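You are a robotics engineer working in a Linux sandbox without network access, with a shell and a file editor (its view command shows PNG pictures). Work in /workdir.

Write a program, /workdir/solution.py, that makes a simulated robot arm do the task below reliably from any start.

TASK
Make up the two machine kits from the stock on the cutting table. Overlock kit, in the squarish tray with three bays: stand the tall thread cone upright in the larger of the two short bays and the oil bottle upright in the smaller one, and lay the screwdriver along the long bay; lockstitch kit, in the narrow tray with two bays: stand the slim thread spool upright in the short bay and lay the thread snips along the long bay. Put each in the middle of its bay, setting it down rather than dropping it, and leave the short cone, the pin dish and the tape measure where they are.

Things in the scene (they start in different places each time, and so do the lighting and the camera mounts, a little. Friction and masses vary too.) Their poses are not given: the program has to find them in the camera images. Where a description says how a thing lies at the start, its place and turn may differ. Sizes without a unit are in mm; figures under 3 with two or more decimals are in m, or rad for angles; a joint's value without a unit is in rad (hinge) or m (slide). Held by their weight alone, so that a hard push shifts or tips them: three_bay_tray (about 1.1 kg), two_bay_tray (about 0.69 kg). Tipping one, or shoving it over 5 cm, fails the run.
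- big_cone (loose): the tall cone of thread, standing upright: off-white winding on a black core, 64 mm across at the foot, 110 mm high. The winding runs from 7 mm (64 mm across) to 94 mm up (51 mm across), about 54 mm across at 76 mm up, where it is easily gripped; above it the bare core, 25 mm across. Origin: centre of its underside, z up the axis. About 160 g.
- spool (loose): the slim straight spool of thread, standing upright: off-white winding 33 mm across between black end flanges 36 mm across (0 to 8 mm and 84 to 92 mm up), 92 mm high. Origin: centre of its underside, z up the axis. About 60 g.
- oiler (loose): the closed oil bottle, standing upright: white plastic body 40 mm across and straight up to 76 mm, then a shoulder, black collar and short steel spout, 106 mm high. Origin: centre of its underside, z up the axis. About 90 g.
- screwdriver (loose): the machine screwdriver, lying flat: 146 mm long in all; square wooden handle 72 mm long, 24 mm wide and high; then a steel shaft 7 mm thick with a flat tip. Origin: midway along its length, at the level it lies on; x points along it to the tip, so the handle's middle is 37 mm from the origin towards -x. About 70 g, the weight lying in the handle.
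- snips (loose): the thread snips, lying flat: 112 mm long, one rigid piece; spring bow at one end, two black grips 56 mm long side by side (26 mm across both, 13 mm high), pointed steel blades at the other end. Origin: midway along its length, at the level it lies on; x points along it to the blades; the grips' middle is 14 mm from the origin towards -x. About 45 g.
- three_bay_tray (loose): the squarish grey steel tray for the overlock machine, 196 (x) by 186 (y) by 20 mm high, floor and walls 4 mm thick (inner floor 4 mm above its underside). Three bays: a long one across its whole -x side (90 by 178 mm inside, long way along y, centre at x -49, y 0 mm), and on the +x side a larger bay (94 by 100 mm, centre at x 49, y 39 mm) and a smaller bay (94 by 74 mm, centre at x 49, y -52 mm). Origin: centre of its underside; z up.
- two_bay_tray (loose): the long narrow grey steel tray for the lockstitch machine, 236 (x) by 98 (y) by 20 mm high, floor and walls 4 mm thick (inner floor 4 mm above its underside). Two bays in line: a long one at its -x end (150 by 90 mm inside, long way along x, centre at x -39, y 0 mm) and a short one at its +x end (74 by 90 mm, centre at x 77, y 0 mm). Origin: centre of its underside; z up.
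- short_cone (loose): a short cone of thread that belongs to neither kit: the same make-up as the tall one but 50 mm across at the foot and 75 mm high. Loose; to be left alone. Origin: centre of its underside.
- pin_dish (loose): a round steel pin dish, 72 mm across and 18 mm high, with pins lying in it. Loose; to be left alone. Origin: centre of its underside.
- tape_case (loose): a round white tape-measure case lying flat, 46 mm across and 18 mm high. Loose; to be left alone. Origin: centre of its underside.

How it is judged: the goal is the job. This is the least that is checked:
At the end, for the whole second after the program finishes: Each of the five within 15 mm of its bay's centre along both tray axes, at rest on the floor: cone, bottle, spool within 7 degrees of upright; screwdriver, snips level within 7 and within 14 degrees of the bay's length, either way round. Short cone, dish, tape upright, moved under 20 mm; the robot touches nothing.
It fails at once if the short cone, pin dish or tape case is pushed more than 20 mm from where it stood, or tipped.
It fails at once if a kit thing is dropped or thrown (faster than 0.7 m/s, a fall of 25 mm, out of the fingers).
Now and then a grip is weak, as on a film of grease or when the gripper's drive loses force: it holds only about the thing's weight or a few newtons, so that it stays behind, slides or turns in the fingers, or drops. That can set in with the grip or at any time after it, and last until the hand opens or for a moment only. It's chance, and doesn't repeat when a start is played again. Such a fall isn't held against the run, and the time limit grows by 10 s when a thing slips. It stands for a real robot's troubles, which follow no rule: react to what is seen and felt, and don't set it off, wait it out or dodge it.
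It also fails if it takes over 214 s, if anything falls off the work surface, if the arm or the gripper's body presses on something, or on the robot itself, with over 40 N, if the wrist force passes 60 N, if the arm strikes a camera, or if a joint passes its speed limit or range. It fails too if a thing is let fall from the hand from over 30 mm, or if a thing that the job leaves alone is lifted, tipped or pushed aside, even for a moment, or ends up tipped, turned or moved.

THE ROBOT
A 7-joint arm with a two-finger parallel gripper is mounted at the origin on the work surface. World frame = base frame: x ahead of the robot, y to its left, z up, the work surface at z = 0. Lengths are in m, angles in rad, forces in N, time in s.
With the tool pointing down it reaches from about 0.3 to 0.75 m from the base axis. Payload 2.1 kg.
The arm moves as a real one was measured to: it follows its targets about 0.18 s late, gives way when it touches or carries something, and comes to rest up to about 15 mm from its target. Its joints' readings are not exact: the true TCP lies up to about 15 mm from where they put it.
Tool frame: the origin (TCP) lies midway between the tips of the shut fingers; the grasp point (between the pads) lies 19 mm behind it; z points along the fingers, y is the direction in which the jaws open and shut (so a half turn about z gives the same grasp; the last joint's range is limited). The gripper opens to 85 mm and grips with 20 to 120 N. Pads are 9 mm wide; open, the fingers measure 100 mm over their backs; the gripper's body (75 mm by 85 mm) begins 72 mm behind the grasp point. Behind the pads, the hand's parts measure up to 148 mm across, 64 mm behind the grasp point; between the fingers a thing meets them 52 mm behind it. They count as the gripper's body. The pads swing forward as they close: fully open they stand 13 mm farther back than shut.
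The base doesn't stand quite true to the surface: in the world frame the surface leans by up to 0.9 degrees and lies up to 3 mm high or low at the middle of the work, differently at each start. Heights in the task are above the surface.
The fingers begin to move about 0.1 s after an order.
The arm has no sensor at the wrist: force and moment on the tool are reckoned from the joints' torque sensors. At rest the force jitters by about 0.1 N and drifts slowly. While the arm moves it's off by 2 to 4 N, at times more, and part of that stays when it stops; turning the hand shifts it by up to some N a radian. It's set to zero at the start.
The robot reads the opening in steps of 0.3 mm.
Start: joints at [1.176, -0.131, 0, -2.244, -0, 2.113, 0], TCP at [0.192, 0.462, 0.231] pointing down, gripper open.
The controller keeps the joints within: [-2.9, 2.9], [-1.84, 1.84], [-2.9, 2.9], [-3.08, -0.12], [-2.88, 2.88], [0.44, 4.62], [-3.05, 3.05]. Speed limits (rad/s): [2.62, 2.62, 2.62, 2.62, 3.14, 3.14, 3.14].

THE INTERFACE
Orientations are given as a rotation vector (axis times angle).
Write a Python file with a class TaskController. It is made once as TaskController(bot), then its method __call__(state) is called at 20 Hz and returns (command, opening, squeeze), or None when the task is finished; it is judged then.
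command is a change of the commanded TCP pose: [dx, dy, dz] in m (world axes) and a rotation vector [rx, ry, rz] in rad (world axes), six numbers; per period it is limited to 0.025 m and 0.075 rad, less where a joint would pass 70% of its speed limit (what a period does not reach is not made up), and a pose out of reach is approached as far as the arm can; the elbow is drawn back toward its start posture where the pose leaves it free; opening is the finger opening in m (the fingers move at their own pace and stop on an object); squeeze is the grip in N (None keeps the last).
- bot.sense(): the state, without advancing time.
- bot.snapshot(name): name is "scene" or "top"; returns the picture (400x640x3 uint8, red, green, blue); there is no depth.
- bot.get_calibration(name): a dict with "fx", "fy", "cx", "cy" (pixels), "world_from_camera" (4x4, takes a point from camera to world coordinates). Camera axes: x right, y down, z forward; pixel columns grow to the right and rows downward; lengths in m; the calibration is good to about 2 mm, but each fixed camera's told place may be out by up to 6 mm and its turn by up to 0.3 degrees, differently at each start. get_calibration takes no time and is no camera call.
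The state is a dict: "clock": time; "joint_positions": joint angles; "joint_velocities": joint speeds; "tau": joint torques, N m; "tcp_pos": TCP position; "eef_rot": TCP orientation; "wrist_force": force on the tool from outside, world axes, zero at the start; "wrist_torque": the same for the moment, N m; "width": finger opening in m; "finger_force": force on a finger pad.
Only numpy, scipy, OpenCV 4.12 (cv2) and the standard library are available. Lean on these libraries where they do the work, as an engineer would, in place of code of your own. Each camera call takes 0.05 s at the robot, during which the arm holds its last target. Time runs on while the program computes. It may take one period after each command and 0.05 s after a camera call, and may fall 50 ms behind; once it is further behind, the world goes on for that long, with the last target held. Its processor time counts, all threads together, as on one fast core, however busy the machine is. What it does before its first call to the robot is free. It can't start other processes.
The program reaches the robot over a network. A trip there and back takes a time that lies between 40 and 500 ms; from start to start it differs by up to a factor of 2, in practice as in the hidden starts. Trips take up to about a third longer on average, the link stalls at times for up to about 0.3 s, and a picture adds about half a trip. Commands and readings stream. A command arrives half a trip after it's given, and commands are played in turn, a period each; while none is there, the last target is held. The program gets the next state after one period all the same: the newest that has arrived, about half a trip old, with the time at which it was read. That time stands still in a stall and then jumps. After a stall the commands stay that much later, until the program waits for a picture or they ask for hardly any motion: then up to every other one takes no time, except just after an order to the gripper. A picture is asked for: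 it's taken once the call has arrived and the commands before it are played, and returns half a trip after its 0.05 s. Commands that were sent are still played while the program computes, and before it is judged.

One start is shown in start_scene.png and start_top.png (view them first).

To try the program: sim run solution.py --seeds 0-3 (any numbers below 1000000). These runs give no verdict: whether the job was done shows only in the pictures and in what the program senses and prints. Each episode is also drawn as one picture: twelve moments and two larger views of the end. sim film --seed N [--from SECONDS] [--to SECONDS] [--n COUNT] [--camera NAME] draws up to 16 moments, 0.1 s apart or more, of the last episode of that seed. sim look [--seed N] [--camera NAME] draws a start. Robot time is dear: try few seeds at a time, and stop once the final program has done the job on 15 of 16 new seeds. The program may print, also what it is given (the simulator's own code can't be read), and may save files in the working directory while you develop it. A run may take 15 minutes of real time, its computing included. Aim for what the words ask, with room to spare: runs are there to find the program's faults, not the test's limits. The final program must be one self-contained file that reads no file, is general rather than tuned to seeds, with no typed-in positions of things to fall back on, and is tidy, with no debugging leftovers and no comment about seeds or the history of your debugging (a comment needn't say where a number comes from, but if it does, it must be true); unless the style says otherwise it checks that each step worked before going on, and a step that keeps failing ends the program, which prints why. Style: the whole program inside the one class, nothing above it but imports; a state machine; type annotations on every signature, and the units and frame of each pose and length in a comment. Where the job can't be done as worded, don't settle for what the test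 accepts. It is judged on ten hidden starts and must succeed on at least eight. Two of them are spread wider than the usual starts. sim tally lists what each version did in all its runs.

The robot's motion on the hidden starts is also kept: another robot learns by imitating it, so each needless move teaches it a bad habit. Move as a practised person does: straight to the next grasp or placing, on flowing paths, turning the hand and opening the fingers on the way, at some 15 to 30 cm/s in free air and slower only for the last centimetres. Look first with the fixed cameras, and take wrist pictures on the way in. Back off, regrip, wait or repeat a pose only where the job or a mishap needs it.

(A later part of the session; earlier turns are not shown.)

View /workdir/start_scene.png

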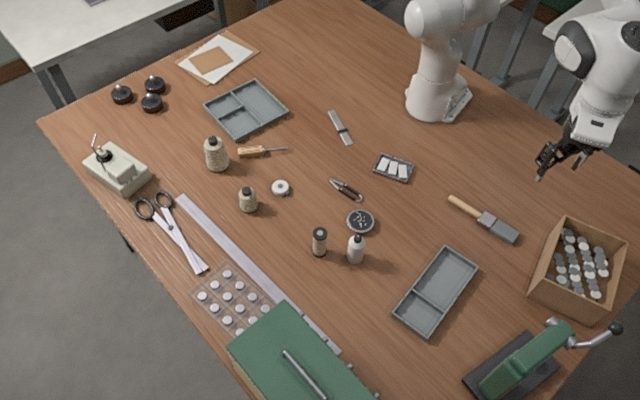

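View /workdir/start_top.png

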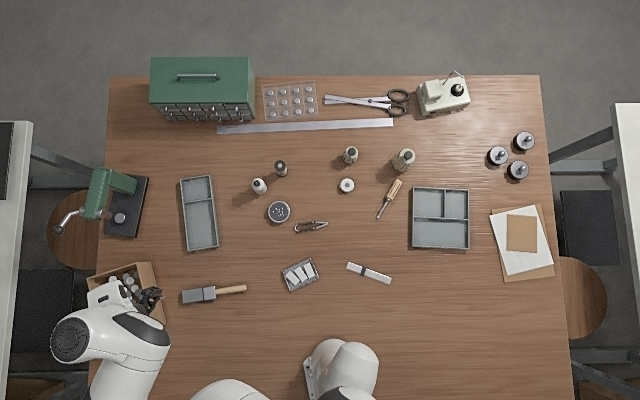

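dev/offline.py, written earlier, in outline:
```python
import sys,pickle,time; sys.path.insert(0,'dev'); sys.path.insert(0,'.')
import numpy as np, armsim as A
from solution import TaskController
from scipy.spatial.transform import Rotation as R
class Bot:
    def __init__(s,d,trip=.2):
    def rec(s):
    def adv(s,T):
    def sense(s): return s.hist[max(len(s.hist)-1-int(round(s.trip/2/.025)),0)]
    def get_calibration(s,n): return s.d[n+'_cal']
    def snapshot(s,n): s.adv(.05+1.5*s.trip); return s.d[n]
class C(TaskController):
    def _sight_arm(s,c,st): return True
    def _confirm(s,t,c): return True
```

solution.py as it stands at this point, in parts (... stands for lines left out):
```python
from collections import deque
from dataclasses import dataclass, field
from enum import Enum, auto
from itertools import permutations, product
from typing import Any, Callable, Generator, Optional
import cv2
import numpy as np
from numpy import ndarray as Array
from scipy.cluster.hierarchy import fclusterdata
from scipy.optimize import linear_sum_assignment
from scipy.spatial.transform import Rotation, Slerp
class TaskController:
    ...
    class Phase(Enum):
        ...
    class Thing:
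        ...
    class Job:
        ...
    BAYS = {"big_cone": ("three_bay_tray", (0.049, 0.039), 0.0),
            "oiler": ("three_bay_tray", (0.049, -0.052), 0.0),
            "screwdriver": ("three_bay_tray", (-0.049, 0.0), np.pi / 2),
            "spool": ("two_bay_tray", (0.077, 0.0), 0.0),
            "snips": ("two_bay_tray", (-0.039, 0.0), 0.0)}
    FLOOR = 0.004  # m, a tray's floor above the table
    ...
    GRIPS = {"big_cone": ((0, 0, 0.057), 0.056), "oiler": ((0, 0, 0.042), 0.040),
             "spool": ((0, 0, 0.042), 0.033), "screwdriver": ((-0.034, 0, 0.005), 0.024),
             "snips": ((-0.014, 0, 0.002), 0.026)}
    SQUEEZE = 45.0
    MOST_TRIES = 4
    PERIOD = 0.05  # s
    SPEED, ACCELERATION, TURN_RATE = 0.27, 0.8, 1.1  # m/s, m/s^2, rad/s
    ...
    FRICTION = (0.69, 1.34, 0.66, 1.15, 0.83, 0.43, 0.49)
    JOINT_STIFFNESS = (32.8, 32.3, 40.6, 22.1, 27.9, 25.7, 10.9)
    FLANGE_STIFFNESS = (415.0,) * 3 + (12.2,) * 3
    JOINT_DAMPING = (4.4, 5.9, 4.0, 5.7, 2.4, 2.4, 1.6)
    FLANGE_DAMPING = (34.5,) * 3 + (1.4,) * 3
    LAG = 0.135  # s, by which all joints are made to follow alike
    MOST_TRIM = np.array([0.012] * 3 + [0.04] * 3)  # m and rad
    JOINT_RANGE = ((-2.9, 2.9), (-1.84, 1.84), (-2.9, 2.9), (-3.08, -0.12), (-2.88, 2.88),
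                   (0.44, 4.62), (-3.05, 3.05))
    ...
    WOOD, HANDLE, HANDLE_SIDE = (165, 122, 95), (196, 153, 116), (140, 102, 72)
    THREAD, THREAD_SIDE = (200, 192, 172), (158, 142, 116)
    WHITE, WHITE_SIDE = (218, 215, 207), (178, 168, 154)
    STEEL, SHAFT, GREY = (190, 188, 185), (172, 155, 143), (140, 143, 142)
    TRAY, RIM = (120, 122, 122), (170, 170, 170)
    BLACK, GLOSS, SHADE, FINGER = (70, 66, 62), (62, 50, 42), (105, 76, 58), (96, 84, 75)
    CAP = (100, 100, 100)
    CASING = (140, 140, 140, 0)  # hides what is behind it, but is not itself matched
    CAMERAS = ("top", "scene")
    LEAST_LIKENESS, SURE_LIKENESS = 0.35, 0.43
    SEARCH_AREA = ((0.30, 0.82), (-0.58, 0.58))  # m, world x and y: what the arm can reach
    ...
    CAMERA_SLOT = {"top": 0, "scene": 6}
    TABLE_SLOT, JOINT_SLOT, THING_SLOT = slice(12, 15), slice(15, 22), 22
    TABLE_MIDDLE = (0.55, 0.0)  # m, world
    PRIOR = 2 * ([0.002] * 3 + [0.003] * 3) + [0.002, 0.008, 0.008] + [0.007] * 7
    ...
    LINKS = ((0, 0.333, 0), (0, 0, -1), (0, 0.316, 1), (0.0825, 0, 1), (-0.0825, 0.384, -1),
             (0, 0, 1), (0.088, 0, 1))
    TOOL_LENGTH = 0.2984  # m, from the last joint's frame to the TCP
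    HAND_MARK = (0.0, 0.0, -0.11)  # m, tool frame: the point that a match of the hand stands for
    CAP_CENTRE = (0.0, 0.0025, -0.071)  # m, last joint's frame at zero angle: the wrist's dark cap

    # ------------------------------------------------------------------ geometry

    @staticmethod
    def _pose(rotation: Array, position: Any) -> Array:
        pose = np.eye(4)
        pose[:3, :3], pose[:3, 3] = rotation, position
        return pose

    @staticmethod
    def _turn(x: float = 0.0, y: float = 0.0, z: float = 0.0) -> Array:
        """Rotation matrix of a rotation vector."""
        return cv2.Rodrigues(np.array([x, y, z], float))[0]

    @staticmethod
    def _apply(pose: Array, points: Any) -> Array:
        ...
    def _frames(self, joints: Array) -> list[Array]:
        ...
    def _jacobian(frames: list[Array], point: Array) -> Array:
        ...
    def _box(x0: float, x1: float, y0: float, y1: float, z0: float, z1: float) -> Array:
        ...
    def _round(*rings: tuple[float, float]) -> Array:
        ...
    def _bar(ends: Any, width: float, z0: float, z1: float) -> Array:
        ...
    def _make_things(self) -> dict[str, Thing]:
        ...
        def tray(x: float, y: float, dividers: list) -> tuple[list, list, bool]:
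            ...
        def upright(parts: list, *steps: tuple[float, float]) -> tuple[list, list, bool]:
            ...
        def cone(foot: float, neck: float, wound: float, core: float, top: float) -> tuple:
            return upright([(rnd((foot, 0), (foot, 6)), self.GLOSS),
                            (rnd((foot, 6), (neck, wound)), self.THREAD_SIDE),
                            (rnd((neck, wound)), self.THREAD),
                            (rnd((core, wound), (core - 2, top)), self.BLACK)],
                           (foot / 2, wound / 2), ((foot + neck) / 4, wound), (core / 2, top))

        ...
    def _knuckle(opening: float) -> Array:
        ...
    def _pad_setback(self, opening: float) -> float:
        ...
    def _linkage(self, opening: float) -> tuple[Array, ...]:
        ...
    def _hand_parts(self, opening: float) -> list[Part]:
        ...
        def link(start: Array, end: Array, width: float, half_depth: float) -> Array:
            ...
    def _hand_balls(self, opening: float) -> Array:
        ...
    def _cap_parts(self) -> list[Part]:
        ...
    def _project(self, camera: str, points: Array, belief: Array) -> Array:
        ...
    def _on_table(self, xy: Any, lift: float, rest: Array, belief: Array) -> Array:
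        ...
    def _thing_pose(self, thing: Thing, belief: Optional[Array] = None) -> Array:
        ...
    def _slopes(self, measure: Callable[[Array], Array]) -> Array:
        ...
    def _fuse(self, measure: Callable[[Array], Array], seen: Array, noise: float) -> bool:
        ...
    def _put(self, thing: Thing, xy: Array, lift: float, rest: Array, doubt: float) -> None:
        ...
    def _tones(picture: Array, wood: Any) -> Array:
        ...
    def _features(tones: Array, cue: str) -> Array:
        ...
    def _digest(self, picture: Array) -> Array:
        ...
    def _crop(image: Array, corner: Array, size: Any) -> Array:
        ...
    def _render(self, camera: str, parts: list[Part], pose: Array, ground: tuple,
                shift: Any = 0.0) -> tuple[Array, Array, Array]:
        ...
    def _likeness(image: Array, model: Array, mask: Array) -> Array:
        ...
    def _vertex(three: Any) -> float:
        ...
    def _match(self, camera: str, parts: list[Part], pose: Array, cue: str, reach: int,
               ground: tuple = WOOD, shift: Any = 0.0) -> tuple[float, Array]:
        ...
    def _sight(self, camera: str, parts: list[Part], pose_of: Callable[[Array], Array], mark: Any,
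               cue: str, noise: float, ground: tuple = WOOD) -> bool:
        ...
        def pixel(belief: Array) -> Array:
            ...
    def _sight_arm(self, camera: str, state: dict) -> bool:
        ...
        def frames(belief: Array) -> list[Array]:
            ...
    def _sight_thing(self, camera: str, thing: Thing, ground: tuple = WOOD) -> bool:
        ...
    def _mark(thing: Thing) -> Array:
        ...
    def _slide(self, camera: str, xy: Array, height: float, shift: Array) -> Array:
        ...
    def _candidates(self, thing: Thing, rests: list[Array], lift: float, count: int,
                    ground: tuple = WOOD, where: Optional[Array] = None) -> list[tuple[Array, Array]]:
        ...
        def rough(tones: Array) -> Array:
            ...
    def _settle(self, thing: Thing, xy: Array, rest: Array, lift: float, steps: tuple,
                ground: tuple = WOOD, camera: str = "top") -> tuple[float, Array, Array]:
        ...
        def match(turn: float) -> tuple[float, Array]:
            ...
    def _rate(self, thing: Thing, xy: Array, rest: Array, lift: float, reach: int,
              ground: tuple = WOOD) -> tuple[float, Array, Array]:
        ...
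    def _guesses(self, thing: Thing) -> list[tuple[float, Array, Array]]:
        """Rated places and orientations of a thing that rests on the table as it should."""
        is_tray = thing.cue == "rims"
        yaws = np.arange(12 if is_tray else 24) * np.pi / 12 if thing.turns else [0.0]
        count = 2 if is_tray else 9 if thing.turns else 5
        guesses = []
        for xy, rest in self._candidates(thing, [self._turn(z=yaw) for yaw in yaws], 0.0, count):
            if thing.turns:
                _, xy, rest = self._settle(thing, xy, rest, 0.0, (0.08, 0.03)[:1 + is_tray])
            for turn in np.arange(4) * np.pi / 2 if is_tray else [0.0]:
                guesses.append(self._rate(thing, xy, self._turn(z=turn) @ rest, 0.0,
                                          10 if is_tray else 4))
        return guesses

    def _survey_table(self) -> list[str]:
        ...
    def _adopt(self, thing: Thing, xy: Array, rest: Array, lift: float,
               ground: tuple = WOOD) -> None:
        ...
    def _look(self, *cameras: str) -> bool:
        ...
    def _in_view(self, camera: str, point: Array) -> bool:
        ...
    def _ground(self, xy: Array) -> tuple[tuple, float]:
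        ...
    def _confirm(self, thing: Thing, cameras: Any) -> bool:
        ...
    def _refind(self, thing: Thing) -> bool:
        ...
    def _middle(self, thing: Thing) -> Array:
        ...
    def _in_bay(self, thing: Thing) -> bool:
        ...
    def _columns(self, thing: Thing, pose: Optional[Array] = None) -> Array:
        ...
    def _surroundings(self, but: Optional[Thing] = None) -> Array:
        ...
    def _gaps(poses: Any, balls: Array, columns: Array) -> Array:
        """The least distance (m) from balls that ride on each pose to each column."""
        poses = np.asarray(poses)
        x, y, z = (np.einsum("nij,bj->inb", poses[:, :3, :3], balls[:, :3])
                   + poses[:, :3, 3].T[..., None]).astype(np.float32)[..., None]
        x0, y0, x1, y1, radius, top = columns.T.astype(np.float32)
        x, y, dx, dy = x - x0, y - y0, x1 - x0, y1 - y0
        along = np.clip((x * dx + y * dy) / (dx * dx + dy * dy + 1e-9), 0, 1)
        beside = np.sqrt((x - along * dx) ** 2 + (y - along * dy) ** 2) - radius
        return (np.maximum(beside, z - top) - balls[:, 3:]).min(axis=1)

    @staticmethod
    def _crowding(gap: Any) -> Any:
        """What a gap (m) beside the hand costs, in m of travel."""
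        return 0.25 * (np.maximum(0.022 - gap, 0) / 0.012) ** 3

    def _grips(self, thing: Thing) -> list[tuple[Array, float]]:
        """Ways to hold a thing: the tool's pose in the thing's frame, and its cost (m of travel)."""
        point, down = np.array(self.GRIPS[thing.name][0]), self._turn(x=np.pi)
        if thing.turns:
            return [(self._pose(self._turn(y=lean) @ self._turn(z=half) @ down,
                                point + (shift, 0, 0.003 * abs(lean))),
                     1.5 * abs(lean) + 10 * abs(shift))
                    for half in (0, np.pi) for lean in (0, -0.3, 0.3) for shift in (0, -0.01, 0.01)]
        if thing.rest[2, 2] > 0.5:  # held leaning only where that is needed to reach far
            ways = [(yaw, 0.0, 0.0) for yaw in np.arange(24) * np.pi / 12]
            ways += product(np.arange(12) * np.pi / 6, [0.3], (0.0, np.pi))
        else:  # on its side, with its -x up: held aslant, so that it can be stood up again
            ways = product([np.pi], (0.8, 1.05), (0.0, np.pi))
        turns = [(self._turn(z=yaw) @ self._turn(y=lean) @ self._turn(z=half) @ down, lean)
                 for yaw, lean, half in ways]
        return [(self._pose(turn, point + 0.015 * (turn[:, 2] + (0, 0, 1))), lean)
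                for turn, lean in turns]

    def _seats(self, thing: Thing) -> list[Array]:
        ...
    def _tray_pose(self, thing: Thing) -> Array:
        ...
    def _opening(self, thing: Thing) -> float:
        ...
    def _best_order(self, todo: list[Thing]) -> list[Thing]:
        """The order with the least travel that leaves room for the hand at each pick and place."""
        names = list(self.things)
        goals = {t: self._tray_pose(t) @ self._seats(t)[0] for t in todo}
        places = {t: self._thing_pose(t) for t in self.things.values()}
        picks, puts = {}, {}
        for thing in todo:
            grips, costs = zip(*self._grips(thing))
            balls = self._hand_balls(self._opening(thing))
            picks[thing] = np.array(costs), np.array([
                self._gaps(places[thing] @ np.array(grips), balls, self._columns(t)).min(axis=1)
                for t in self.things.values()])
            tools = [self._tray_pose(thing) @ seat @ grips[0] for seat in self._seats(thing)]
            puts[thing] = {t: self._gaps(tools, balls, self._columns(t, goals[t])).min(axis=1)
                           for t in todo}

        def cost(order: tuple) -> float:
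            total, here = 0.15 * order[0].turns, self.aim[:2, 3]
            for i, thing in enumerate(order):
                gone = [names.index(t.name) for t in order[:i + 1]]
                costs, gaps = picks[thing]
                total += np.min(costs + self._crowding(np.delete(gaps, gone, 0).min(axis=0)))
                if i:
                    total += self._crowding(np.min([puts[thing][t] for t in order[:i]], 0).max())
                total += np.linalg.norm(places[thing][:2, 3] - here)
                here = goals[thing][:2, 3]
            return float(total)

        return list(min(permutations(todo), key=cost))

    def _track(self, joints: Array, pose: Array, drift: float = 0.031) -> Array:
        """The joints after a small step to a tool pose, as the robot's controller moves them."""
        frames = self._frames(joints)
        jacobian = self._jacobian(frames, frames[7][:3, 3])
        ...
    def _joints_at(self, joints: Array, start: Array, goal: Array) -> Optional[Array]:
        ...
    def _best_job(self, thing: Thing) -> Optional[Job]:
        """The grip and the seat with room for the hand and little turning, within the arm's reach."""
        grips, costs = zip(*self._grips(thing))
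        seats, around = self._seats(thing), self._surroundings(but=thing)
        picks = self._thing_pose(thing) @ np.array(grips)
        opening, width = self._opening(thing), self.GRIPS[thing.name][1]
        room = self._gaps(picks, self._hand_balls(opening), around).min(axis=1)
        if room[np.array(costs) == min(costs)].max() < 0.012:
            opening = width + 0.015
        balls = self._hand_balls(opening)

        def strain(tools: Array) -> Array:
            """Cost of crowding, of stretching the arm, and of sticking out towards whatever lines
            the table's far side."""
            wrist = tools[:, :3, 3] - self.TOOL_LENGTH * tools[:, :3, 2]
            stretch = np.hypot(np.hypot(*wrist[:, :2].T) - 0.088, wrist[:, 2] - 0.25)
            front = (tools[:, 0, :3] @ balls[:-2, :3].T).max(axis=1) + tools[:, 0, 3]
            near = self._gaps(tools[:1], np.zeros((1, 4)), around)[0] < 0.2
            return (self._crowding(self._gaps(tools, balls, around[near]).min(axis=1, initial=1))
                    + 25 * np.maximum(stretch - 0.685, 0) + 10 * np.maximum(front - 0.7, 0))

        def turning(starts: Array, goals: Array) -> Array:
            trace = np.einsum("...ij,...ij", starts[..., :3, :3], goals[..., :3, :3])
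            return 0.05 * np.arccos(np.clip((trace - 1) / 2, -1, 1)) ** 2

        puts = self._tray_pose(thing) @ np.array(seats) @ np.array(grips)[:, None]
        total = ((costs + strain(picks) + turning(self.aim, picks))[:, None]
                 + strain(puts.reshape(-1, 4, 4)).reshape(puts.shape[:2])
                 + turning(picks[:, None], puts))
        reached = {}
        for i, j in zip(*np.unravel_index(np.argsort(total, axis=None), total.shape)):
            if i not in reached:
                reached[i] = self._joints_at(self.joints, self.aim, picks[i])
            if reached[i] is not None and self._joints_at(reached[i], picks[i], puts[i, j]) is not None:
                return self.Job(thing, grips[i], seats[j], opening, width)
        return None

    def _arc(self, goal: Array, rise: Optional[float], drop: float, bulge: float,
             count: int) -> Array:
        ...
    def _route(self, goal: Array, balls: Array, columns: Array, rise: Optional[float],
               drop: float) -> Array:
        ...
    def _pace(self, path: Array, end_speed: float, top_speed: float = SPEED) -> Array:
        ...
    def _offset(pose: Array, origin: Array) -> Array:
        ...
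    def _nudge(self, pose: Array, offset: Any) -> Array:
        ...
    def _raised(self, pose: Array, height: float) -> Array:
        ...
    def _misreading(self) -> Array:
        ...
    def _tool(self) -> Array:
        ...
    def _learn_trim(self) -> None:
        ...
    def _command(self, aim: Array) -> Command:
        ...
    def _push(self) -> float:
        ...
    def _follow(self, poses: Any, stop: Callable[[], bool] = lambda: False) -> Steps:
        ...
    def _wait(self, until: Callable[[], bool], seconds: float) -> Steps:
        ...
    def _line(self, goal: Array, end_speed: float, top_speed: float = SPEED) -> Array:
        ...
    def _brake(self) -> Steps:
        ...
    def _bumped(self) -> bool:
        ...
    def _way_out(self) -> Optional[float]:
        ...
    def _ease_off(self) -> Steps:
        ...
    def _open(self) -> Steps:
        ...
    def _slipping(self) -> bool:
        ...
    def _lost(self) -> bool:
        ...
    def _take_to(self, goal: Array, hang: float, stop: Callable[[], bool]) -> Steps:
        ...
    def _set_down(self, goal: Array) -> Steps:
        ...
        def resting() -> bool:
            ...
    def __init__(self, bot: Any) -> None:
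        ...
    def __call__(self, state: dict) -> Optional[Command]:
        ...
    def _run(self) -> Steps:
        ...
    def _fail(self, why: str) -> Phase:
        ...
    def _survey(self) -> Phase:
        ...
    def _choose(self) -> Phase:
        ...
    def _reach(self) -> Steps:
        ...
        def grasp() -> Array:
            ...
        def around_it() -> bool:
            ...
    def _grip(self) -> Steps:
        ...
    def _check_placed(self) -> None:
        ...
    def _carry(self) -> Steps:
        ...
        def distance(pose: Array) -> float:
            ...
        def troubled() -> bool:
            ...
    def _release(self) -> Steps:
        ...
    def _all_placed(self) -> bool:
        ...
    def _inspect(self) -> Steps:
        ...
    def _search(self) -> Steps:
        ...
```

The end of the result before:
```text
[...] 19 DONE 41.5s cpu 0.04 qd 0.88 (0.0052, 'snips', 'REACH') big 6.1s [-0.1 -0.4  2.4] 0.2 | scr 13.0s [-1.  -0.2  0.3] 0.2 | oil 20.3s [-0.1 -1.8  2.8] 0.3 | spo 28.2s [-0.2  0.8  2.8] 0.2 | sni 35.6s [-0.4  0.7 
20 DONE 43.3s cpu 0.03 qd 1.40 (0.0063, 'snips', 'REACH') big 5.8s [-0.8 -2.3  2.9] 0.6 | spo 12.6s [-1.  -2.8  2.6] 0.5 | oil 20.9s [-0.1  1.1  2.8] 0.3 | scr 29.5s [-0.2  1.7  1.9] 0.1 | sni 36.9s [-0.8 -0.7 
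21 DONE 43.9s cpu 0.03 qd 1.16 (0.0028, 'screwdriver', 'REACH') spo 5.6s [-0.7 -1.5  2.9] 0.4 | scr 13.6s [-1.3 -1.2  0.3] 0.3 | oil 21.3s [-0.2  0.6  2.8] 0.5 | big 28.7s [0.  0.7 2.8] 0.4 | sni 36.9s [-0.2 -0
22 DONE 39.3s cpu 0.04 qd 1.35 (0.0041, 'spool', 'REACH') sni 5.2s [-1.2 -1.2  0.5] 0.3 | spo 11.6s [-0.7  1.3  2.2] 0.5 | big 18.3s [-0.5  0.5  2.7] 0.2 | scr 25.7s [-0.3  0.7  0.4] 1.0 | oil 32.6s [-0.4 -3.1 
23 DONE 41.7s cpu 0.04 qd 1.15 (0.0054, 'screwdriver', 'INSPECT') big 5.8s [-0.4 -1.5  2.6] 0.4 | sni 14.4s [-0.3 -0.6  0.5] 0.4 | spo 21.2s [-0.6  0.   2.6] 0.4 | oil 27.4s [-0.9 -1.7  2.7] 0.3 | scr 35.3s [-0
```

```bash
cd /workdir; export OPENBLAS_NUM_THREADS=1; cat > dev/t13.py <<'E'
import sys; sys.path.insert(0,'dev')
from offline import *
import offline
class D(C):
    def _best_job(s,t):
        t0=time.process_time(); j=super()._best_job(t); t0=time.process_time()-t0
        ar=s._surroundings(but=t); b=s._hand_balls(j.opening)
        g=s._gaps([s._thing_pose(t)@j.grip,s._tray_pose(t)@j.seat@j.grip],b,ar).min(1)*1000
        lean=np.arccos(-j.grip[2,2])
        if g.min()<12 or lean>.01 or t0>.08: print('   ',t.name,'gap',g,'lean %.2f open %.0f'%(lean,j.opening*1000),j.grip[:3,3]*1000,'cpu %.2f'%t0, np.array([s._gaps([s._thing_pose(t)@G],b,ar).min()*1000 for G,c in s._grips(t)[:9]]),flush=True)
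        return j
    def _best_order(s,t):
        t0=time.process_time(); r=super()._best_order(t); t0=time.process_time()-t0
        if t0>.06: print('order cpu',t0)
        return r
offline.C=D
for i in range(24):
    import io,contextlib
    f=io.StringIO()
    with contextlib.redirect_stdout(f): run(i)
    print('\n'.join(l[:150] if l[0]==' ' else l[:60] for l in f.getvalue().splitlines()))
E
python3 dev/t13.py
```

```text
    screwdriver gap [48.  11.5] lean 0.00 open 48 [-34.   0.   5.] cpu 0.01 [48.  49.5 38.6 45.3 45.3 45.2 35.4 44.7 30.9]
    snips gap [125.9   8.2] lean 0.00 open 50 [-14.   0.   2.] cpu 0.01 [125.9 117.9 135.   96.5  87.3 102.5 138.3 142.  128.8]
    spool gap [26.6 31.6] lean 0.30 open 63 [ 3.8 -2.2 42.7] cpu 0.02 [ 9.5  8.8  9.3 14.5 22.8 32.5 40.  48.9 39.6]
0 DONE 43.9s cpu 0.03 qd 1.00 (0.0015, 'big_cone', 'REACH') 
    snips gap [54.5  8.7] lean 0.00 open 50 [-14.   0.   2.] cpu 0.01 [54.5 56.5 53.8 66.1 71.5 61.5 54.4 53.8 56.3]
    screwdriver gap [35.5 11.2] lean 0.00 open 48 [-34.   0.   5.] cpu 0.01 [35.5 42.9 27.9 42.7 51.  34.6 25.4 32.9 21.9]
1 DONE 39.9s cpu 0.06 qd 1.35 (0.0034, 'spool', 'REACH') sni
    screwdriver gap [56.2 11.5] lean 0.00 open 48 [-34.   0.   5.] cpu 0.01 [56.2 64.7 48.  65.9 62.6 69.5 30.6 37.3 25.1]
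    snips gap [38.9  8. ] lean 0.00 open 50 [-14.   0.   2.] cpu 0.02 [38.9 40.6 38.7 38.4 38.4 38.4 38.4 38.4 38.4]
2 DONE 41.2s cpu 0.04 qd 0.99 (0.0043, 'spool', 'REACH') oil
    snips gap [48.8  8.2] lean 0.00 open 50 [-14.   0.   2.] cpu 0.01 [48.8 41.6 49.  27.8 24.4 32.6 45.6 48.8 43.5]
    screwdriver gap [106.9  10.7] lean 0.00 open 48 [-34.   0.   5.] cpu 0.01 [106.9 106.  107.9 103.6 102.6 104.6  89.1  95.1  84.4]
3 DONE 39.7s cpu 0.04 qd 1.21 (0.0016, 'screwdriver', 'REACH
    snips gap [46.6  8.7] lean 0.00 open 50 [-14.   0.   2.] cpu 0.01 [46.6 49.9 44.4 53.5 56.8 50.3 42.1 43.5 42.7]
    screwdriver gap [51.7 11.3] lean 0.00 open 48 [-34.   0.   5.] cpu 0.01 [51.7 42.9 49.4 38.9 32.1 43.  45.1 49.  45.1]
4 DONE 42.2s cpu 0.04 qd 1.03 (0.0056, 'screwdriver', 'REACH
    snips gap [41.5  8.4] lean 0.00 open 50 [-14.   0.   2.] cpu 0.01 [41.5 38.4 44.2 35.7 34.  38.8 39.9 39.9 39.9]
    screwdriver gap [19.8 10.9] lean 0.00 open 48 [-34.   0.   5.] cpu 0.01 [19.8 29.3 10.4 36.4 38.8 28.   1.  10.   0.7]
5 DONE 39.7s cpu 0.04 qd 1.00 (0.0016, 'big_cone', 'REACH') 
    screwdriver gap [29.2 11.3] lean 0.00 open 48 [-34.   0.   5.] cpu 0.01 [29.2 32.4 28.3 31.9 36.6 29.  28.3 29.6 28.3]
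    snips gap [28.9  8.6] lean 0.00 open 50 [-14.   0.   2.] cpu 0.01 [28.9 24.2 34.9 22.8 21.3 27.1 34.2 28.4 40.9]
6 DONE 41.3s cpu 0.04 qd 0.94 (0.0018, 'big_cone', 'REACH') 
    snips gap [39.2  8.2] lean 0.00 open 50 [-14.   0.   2.] cpu 0.01 [39.2 33.5 48.2 12.6  5.7 21.8 48.2 48.  40.2]
    screwdriver gap [13.8  9.2] lean 0.30 open 48 [-34.    0.    5.9] cpu 0.02 [15.8 19.9 13.5 19.4 24.8 15.4 13.8 16.3 13.3]
7 DONE 39.5s cpu 0.06 qd 1.53 (0.0013, 'oiler', 'REACH') spo
    screwdriver gap [34.8 10.8] lean 0.00 open 48 [-34.   0.   5.] cpu 0.01 [34.8 43.1 26.3 42.6 43.1 33.8 23.7 31.8 19.4]
    snips gap [15.8  8.4] lean 0.00 open 50 [-14.   0.   2.] cpu 0.02 [15.8 23.6  8.7 22.8 31.1 15.   9.7 16.9  5. ]
8 DONE 40.9s cpu 0.04 qd 1.00 (0.0019, 'big_cone', 'REACH') 
    snips gap [63.2  8.5] lean 0.00 open 50 [-14.   0.   2.] cpu 0.01 [63.2 62.1 63.8 57.9 57.9 57.9 60.5 60.5 58.5]
    screwdriver gap [16.2 11.1] lean 0.00 open 48 [-34.   0.   5.] cpu 0.01 [16.2 18.7 15.4 25.9 30.5 20.5 17.9 16.  20.9]
9 DONE 40.7s cpu 0.04 qd 0.80 (0.0047, 'snips', 'REACH') spo
    snips gap [45.2  8.5] lean 0.00 open 50 [-14.   0.   2.] cpu 0.01 [45.2 45.3 45.7 42.1 42.2 42.1 34.  40.3 28.7]
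    screwdriver gap [51.6 11.2] lean 0.00 open 48 [-34.   0.   5.] cpu 0.01 [51.6 51.4 53.  51.4 52.  51.5 55.8 53.2 59.5]
10 DONE 43.9s cpu 0.03 qd 1.34 (0.0013, 'oiler', 'REACH') bi
    screwdriver gap [53.9 10.6] lean 0.00 open 48 [-34.   0.   5.] cpu 0.01 [53.9 53.7 58.2 47.  43.7 49.6 66.9 59.  72.5]
    snips gap [ 1.1 10.3] lean 0.00 open 41 [-14.   0.   2.] cpu 0.03 [ 1.1  1.   1.1  0.9  0.8 -3.2  1.1 -1.9  2.9]
11 DONE 43.3s cpu 0.06 qd 1.46 (-0.0004, 'snips', 'CARRY') s
    screwdriver gap [64.5 10.7] lean 0.00 open 48 [-34.   0.   5.] cpu 0.01 [64.5 60.1 74.4 29.2 29.3 33.3 75.4 83.9 66.8]
    snips gap [29.9  8. ] lean 0.00 open 50 [-14.   0.   2.] cpu 0.01 [29.9 24.3 36.5 22.6 20.6 27.8 25.6 29.3 18.4]
12 DONE 42.7s cpu 0.04 qd 0.89 (0.0015, 'oiler', 'REACH') sp
    snips gap [52.8  8.4] lean 0.00 open 50 [-14.   0.   2.] cpu 0.01 [52.8 52.5 54.2 52.5 53.1 52.6 26.5 32.1 26.6]
    screwdriver gap [12.6 11.2] lean 0.00 open 48 [-34.   0.   5.] cpu 0.01 [12.6 14.2 12.6 13.8 18.7 12.6 12.6 12.5 12.8]
13 DONE 41.7s cpu 0.03 qd 1.40 (0.0016, 'oiler', 'REACH') sp
    snips gap [48.7  8.2] lean 0.00 open 50 [-14.   0.   2.] cpu 0.01 [48.7 41.5 50.5 36.3 32.1 42.2 53.8 50.8 57.9]
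    screwdriver gap [33.  10.8] lean 0.00 open 48 [-34.   0.   5.] cpu 0.01 [33.  28.8 38.3 24.8 24.8 26.5 42.6 41.5 41. ]
    spool gap [28. 32.] lean 0.30 open 63 [ 3.8 -2.2 42.7] cpu 0.02 [22.9 20.2 20.2 22.9 29.4 29.6 29.6 29.6 29.6]
14 DONE 43.4s cpu 0.04 qd 1.43 (0.0049, 'screwdriver', 'REAC
    screwdriver gap [13.8 11.3] lean 0.00 open 39 [-24.   0.   5.] cpu 0.01 [10.8 10.1 13.8 10.  10.1 11.2 13.2 10.6 17.8]
    snips gap [68.2  7.9] lean 0.00 open 50 [-14.   0.   2.] cpu 0.01 [68.2 59.9 75.2 51.6 42.1 59.3 74.5 71.6 66.1]
15 DONE 40.9s cpu 0.03 qd 0.94 (0.0041, 'spool', 'REACH') bi
    screwdriver gap [31.7  9.5] lean 0.30 open 48 [-34.    0.    5.9] cpu 0.02 [13.3  5.3 22.5  1.   0.9  4.3 31.7 23.5 28.7]
    snips gap [52.   8.5] lean 0.00 open 50 [-14.   0.   2.] cpu 0.01 [52.  53.5 51.6 56.2 59.7 53.7 51.7 51.7 52. ]
16 DONE 45.0s cpu 0.05 qd 1.12 (0.0016, 'oiler', 'REACH') bi
    snips gap [39.1  8.2] lean 0.00 open 50 [-14.   0.   2.] cpu 0.01 [39.1 43.9 30.6 47.1 56.1 38.3 27.7 36.  21.7]
    screwdriver gap [52.2 11.3] lean 0.00 open 48 [-34.   0.   5.] cpu 0.01 [52.2 50.  55.4 48.8 48.7 49.9 59.9 55.8 64.5]
17 DONE 42.2s cpu 0.03 qd 1.08 (0.0049, 'snips', 'REACH') oi
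    snips gap [31.6  8.3] lean 0.00 open 50 [-14.   0.   2.] cpu 0.01 [31.6 26.9 34.1 25.4 20.6 30.1 35.9 31.1 40. ]
    screwdriver gap [96.5 10.6] lean 0.00 open 48 [-34.   0.   5.] cpu 0.01 [ 96.5  86.5 106.5  65.8  56.7  74.   78.9  83.6  78.9]
18 DONE 39.7s cpu 0.03 qd 1.31 (0.0049, 'snips', 'REACH') sp
    screwdriver gap [33.6 10.8] lean 0.00 open 48 [-34.   0.   5.] cpu 0.01 [33.6 36.7 26.8 16.2  8.8 26.  24.7 31.2 21.7]
    spool gap [29.6 31.8] lean 0.30 open 63 [ 2.2  3.8 42.7] cpu 0.02 [30.7 29.5 29.5 29.4 29.4 29.3 29.3 29.2 36.5]
    snips gap [119.5   8.2] lean 0.00 open 50 [-14.   0.   2.] cpu 0.01 [119.5 118.8 122.4 100.4  90.6 110.2 107.3 115.1  97.4]
19 DONE 41.5s cpu 0.04 qd 0.88 (0.0052, 'snips', 'REACH') bi
    screwdriver gap [28.7 10.7] lean 0.00 open 48 [-34.   0.   5.] cpu 0.01 [28.7 33.2 24.3 32.6 37.1 28.2 25.  28.8 20.5]
    snips gap [9.6 9.9] lean 0.00 open 41 [-14.   0.   2.] cpu 0.01 [ 9.6 11.   9.6 10.6 13.9  9.6  9.6  9.7 10.7]
20 DONE 43.3s cpu 0.03 qd 1.40 (0.0063, 'snips', 'REACH') bi
    screwdriver gap [20.1 11.2] lean 0.00 open 48 [-34.   0.   5.] cpu 0.01 [20.1 24.5 19.9 37.2 43.4 30.3 15.4 14.3 15.8]
    snips gap [85.   8.5] lean 0.00 open 50 [-14.   0.   2.] cpu 0.01 [ 85.   80.5  89.5  73.1  70.3  77.   96.7  92.2 101.2]
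21 DONE 43.9s cpu 0.03 qd 1.16 (0.0028, 'screwdriver', 'REAC
    snips gap [35.6  8.6] lean 0.00 open 50 [-14.   0.   2.] cpu 0.01 [35.6 29.4 32.6 26.  21.1 35.7 30.8 30.7 30.8]
    screwdriver gap [45.2 11.3] lean 0.00 open 48 [-34.   0.   5.] cpu 0.01 [45.2 49.3 42.1 50.8 59.7 47.8 39.3 39.6 34.6]
22 DONE 39.3s cpu 0.04 qd 1.35 (0.0041, 'spool', 'REACH') sn
    snips gap [15.  10.4] lean 0.00 open 41 [-14.   0.   2.] cpu 0.01 [15.   9.2 22.  10.1  5.7 16.2 20.7 14.  20.6]
    screwdriver gap [36.9 10.7] lean 0.00 open 48 [-34.   0.   5.] cpu 0.01 [36.9 37.  37.6 37.  37.8 37.  37.5 37.  39.4]
23 DONE 41.7s cpu 0.04 qd 1.15 (0.0054, 'screwdriver', 'INSP
```

```bash
cd /workdir; export OPENBLAS_NUM_THREADS=1; python3 - <<'E'
s=open('solution.py').read()
def rep(a,b,n=1):
    global s
    assert s.count(a)==n,(s.count(a),a)
    s=s.replace(a,b)
def between(a,b,new):
    global s
    i=s.index(a); j=s.index(b,i) if b else len(s); s=s[:i]+new+s[j:]
rep('''                           (foot / 2, wound / 2), ((foot + neck) / 4, wound), (core / 2, top))''',
'''                           *[((foot + (neck - foot) * i / 4) / 2, wound * (i + 1) / 4)
                             for i in range(4)], (core / 2, top))''')
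rep('''        return (np.maximum(beside, z - top) - balls[:, 3:]).min(axis=1)
''','''        above = z - top
        corner = np.sqrt(beside * beside + above * above)
        distance = np.where(np.minimum(beside, above) > 0, corner, np.maximum(beside, above))
        return (distance - balls[:, 3:]).min(axis=1)
''')
between("    @staticmethod\n    def _crowding","    def _grips",'''    def _crowding(self, tools: Array, opening: float, other: Thing,
                  pose: Optional[Array] = None) -> Array:
        """What being near another thing costs the hand at each tool pose, in m of travel."""
        columns = self._columns(other, pose)
        if self._gaps(tools[:1], np.zeros((1, 4)), columns).min() > 0.2:
            return np.zeros(len(tools))
        gap = self._gaps(tools, self._hand_balls(opening), columns).min(axis=1)
        room = 0.012 if other.cue == "rims" else 0.021
        return 0.25 * (np.maximum(room - gap, 0) / 0.012) ** 3

''')
between("        if thing.turns:\n            return [(self._pose(self._turn(y=lean)","        if thing.rest[2, 2] > 0.5:  # held",'''        if thing.turns:  # held off-centre or aslant only to get away from a neighbour
            slants = ((0, 0), (0, -0.3), (0, 0.3), (-0.12, 0), (0.12, 0))
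            return [(self._pose(self._turn(roll, lean) @ self._turn(z=half) @ down,
                                point + (shift, 0, 0.003 * abs(lean) + 0.022 * abs(roll))),
                     1.5 * abs(lean) + 4 * abs(roll) + 700 * shift ** 2)
                    for half, (roll, lean), shift
                    in product((0, np.pi), slants, (0, -0.01, 0.01, -0.02, 0.02))]
''')
between("        names = list(self.things)\n","        return list(min(permutations",'''        goals = {t: self._tray_pose(t) @ self._seats(t)[0] for t in todo}
        places = {t: self._thing_pose(t) for t in todo}
        picks, puts = {}, {}  # costs by thing, then by the other thing in the way and by option
        for thing in todo:
            grips, costs = map(np.array, zip(*self._grips(thing)))
            opening = self._opening(thing)
            picks[thing] = {t: self._crowding(places[thing] @ grips, opening, t)
                            for t in self.things.values() if t is not thing} | {None: costs}
            tools = self._tray_pose(thing) @ np.array(self._seats(thing)) @ grips[0]
            puts[thing] = {t: self._crowding(tools, opening, t, goals[t]) for t in todo}

        def cost(order: tuple) -> float:
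            total, here = 0.15 * order[0].turns, self.aim[:2, 3]
            for i, thing in enumerate(order):
                total += np.min(sum(c for t, c in picks[thing].items() if t not in order[:i]))
                total += np.min(sum(puts[thing][t] for t in order[:i]))
                total += np.linalg.norm(places[thing][:2, 3] - here)
                here = goals[thing][:2, 3]
            return float(total)

''')
between("        grips, costs = zip(*self._grips(thing))\n        seats, around","        def turning",'''        grips, costs = map(np.array, zip(*self._grips(thing)))
        seats, picks = np.array(self._seats(thing)), self._thing_pose(thing) @ grips
        opening, width = self._opening(thing), self.GRIPS[thing.name][1]

        def crowding(tools: Array) -> Array:
            return sum(self._crowding(tools, opening, t)
                       for t in self.things.values() if t is not thing)

        def strain(tools: Array) -> Array:
            """Cost of crowding, of stretching the arm, and of sticking out towards whatever lines
            the table's far side."""
            wrist = tools[:, :3, 3] - self.TOOL_LENGTH * tools[:, :3, 2]
            stretch = np.hypot(np.hypot(*wrist[:, :2].T) - 0.088, wrist[:, 2] - 0.25)
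            front = (tools[:, 0, :3] @ self._hand_balls(opening)[:-2, :3].T).max(1) + tools[:, 0, 3]
            return (crowding(tools) + 25 * np.maximum(stretch - 0.685, 0)
                    + 10 * np.maximum(front - 0.7, 0))

''')
rep('''        puts = self._tray_pose(thing) @ np.array(seats) @ np.array(grips)[:, None]
''','''        if np.min(costs + crowding(picks)) > 0.1:
            opening = width + 0.016
        puts = self._tray_pose(thing) @ seats @ grips[:, None]
''')
open('solution.py','w').write(s)
E
sed -i 's/if g.min()<12 or/if g[0]<12 or g[1]<7 or abs(j.grip[0,3]-s.GRIPS[t.name][0][0])>.005 or/' dev/t13.py; python3 dev/t13.py
```

```text
0 DONE 43.6s cpu 0.05 qd 0.87 (0.0023, 'big_cone', 'REACH') 
1 DONE 39.8s cpu 0.07 qd 1.35 (0.004, 'spool', 'REACH') sni 
2 DONE 41.0s cpu 0.05 qd 0.99 (0.0058, 'spool', 'REACH') oil
    screwdriver gap [111.1  11.4] lean 0.00 open 48 [-14.   0.   5.] cpu 0.03 [129.5 128.6 120.5 127.7 111.1 126.  125.1 126.9 124.2]
3 DONE 39.9s cpu 0.05 qd 1.19 (0.004, 'screwdriver', 'REACH'
4 DONE 41.7s cpu 0.05 qd 0.69 (0.0086, 'screwdriver', 'REACH
5 DONE 39.7s cpu 0.04 qd 1.41 (0.0041, 'big_cone', 'REACH') 
6 DONE 40.5s cpu 0.05 qd 0.98 (0.008, 'snips', 'INSPECT') oi
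    screwdriver gap [18.3 11.5] lean 0.00 open 48 [-14.   0.   5.] cpu 0.02 [20.9 24.4 19.  29.4 18.3 23.  27.9 19.7 33.9]
7 DONE 39.3s cpu 0.06 qd 1.53 (0.0037, 'oiler', 'REACH') spo
8 DONE 41.6s cpu 0.05 qd 1.28 (0.0048, 'big_cone', 'REACH') 
9 DONE 39.7s cpu 0.04 qd 1.36 (0.0041, 'oiler', 'REACH') spo
10 DONE 44.0s cpu 0.04 qd 1.34 (0.0034, 'oiler', 'REACH') bi
    snips gap [10.7 12. ] lean 0.12 open 42 [-14.    0.    4.6] cpu 0.02 [ 1.2  1.2  1.3  1.4  2.3  1.4  4.6 -1.4 10.9]
    screwdriver gap [98.5 11.1] lean 0.00 open 48 [-14.   0.   5.] cpu 0.02 [110.  102.5 108.2  95.4  98.5  91.4  84.9  97.8  78.8]
11 DONE 41.7s cpu 0.05 qd 1.46 (0.0055, 'oiler', 'REACH') sp
12 DONE 41.2s cpu 0.05 qd 0.93 (0.0081, 'screwdriver', 'REAC
13 DONE 41.3s cpu 0.04 qd 1.40 (0.0043, 'oiler', 'REACH') sp
    spool gap [36.3 33.8] lean 0.30 open 63 [ 3.8 -2.2 42.7] cpu 0.02 [26.7 24.1 24.1 26.6 32.7 34.9 32.6 32.1 33.5]
14 DONE 43.2s cpu 0.05 qd 1.43 (0.0071, 'screwdriver', 'REAC
    screwdriver gap [16. 12.] lean 0.00 open 48 [-24.   0.   5.] cpu 0.02 [12.3 10.6 16.  11.3 20.  11.7 10.5 12.8 11.7]
15 DONE 40.6s cpu 0.05 qd 0.94 (0.0056, 'spool', 'REACH') bi
    screwdriver gap [35.3 10.6] lean 0.00 open 48 [-14.   0.   5.] cpu 0.01 [18.2 11.2 26.5  6.6 35.3  2.6  0.9  8.2 -0.4]
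16 DONE 42.7s cpu 0.04 qd 0.98 (0.0084, 'screwdriver', 'REAC
17 DONE 42.1s cpu 0.05 qd 1.08 (0.008, 'screwdriver', 'REACH
18 DONE 39.7s cpu 0.05 qd 1.31 (0.0061, 'snips', 'REACH') sp
    spool gap [32.  32.4] lean 0.30 open 63 [ 2.2  3.8 42.7] cpu 0.02 [44.7 38.7 34.4 32.2 31.8 33.2 36.7 42.1 48.8]
19 DONE 41.0s cpu 0.04 qd 0.87 (0.006, 'snips', 'REACH') big
20 DONE 43.1s cpu 0.04 qd 1.41 (0.0077, 'snips', 'REACH') bi
21 DONE 45.5s cpu 0.05 qd 1.24 (0.0054, 'screwdriver', 'REAC
22 DONE 39.2s cpu 0.05 qd 1.40 (0.0057, 'spool', 'REACH') sn
23 DONE 41.7s cpu 0.05 qd 1.15 (0.0057, 'spool', 'REACH') bi
```

```bash
cd /workdir; export OPENBLAS_NUM_THREADS=1; cat > dev/t14.py <<'E'
import sys; sys.path.insert(0,'dev')
from offline import *
import offline
np.set_printoptions(precision=2)
class D(C):
    def _joints_at(s,j,a,b):
        r=super()._joints_at(j,a,b)
        if r is None:
            q=j; mv=s._offset(b,a)
            for sh in np.minimum(np.arange(1, 33) / 20, 1): q=s._track(q,s._nudge(a,sh*mv),.06)
            print('  fail',j,'->',q,mv[3:],b[:3,3])
        return r
    def _best_job(s,t): print(t.name); return super()._best_job(t)
offline.C=D
for i in(3,11): run(i)
E
python3 dev/t14.py | cut -c1-170 | head -60
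```

```text
oiler
big_cone
snips
spool
screwdriver
  fail [ 0.34  0.29 -0.02 -2.4   0.01  2.7  -2.51] -> [-0.82  0.27 -0.07 -2.44  0.06  2.7  -5.7 ] [-0.01 -0.01  1.95] [ 0.31 -0.38  0.01]
  fail [ 0.33  0.31 -0.02 -2.37  0.02  2.69 -2.52] -> [-0.81  0.25 -0.06 -2.46  0.06  2.71 -5.68] [-0.01 -0.01  1.95] [ 0.31 -0.37  0.01]
  fail [ 0.35  0.27 -0.02 -2.43  0.01  2.71 -2.49] -> [-0.82  0.28 -0.07 -2.41  0.06  2.69 -5.71] [-0.01 -0.01  1.95] [ 0.31 -0.39  0.01]
  fail [ 0.31  0.32 -0.02 -2.34  0.02  2.68 -2.53] -> [-0.8   0.23 -0.06 -2.49  0.05  2.73 -5.67] [-0.01 -0.01  1.95] [ 0.31 -0.36  0.01]
3 DONE 39.9s cpu 0.06 qd 1.19 (0.004, 'screwdriver', 'REACH') oil 5.9s [-0.89 -1.65  3.02] 0.5 | big 13.1s [ 0.23 -0.43  2.8 ] 0.2 | sni 19.9s [-0.11 -0.91  0.61] 0.2 | s
spool
big_cone
snips
oiler
screwdriver
11 DONE 41.7s cpu 0.05 qd 1.46 (0.0055, 'oiler', 'REACH') spo 6.0s [-0.15 -0.4   2.36] 0.2 | big 13.0s [ 0.17 -0.89  2.63] 0.3 | sni 20.8s [-0.19  0.02  2.81] 0.7 | oil 2
```

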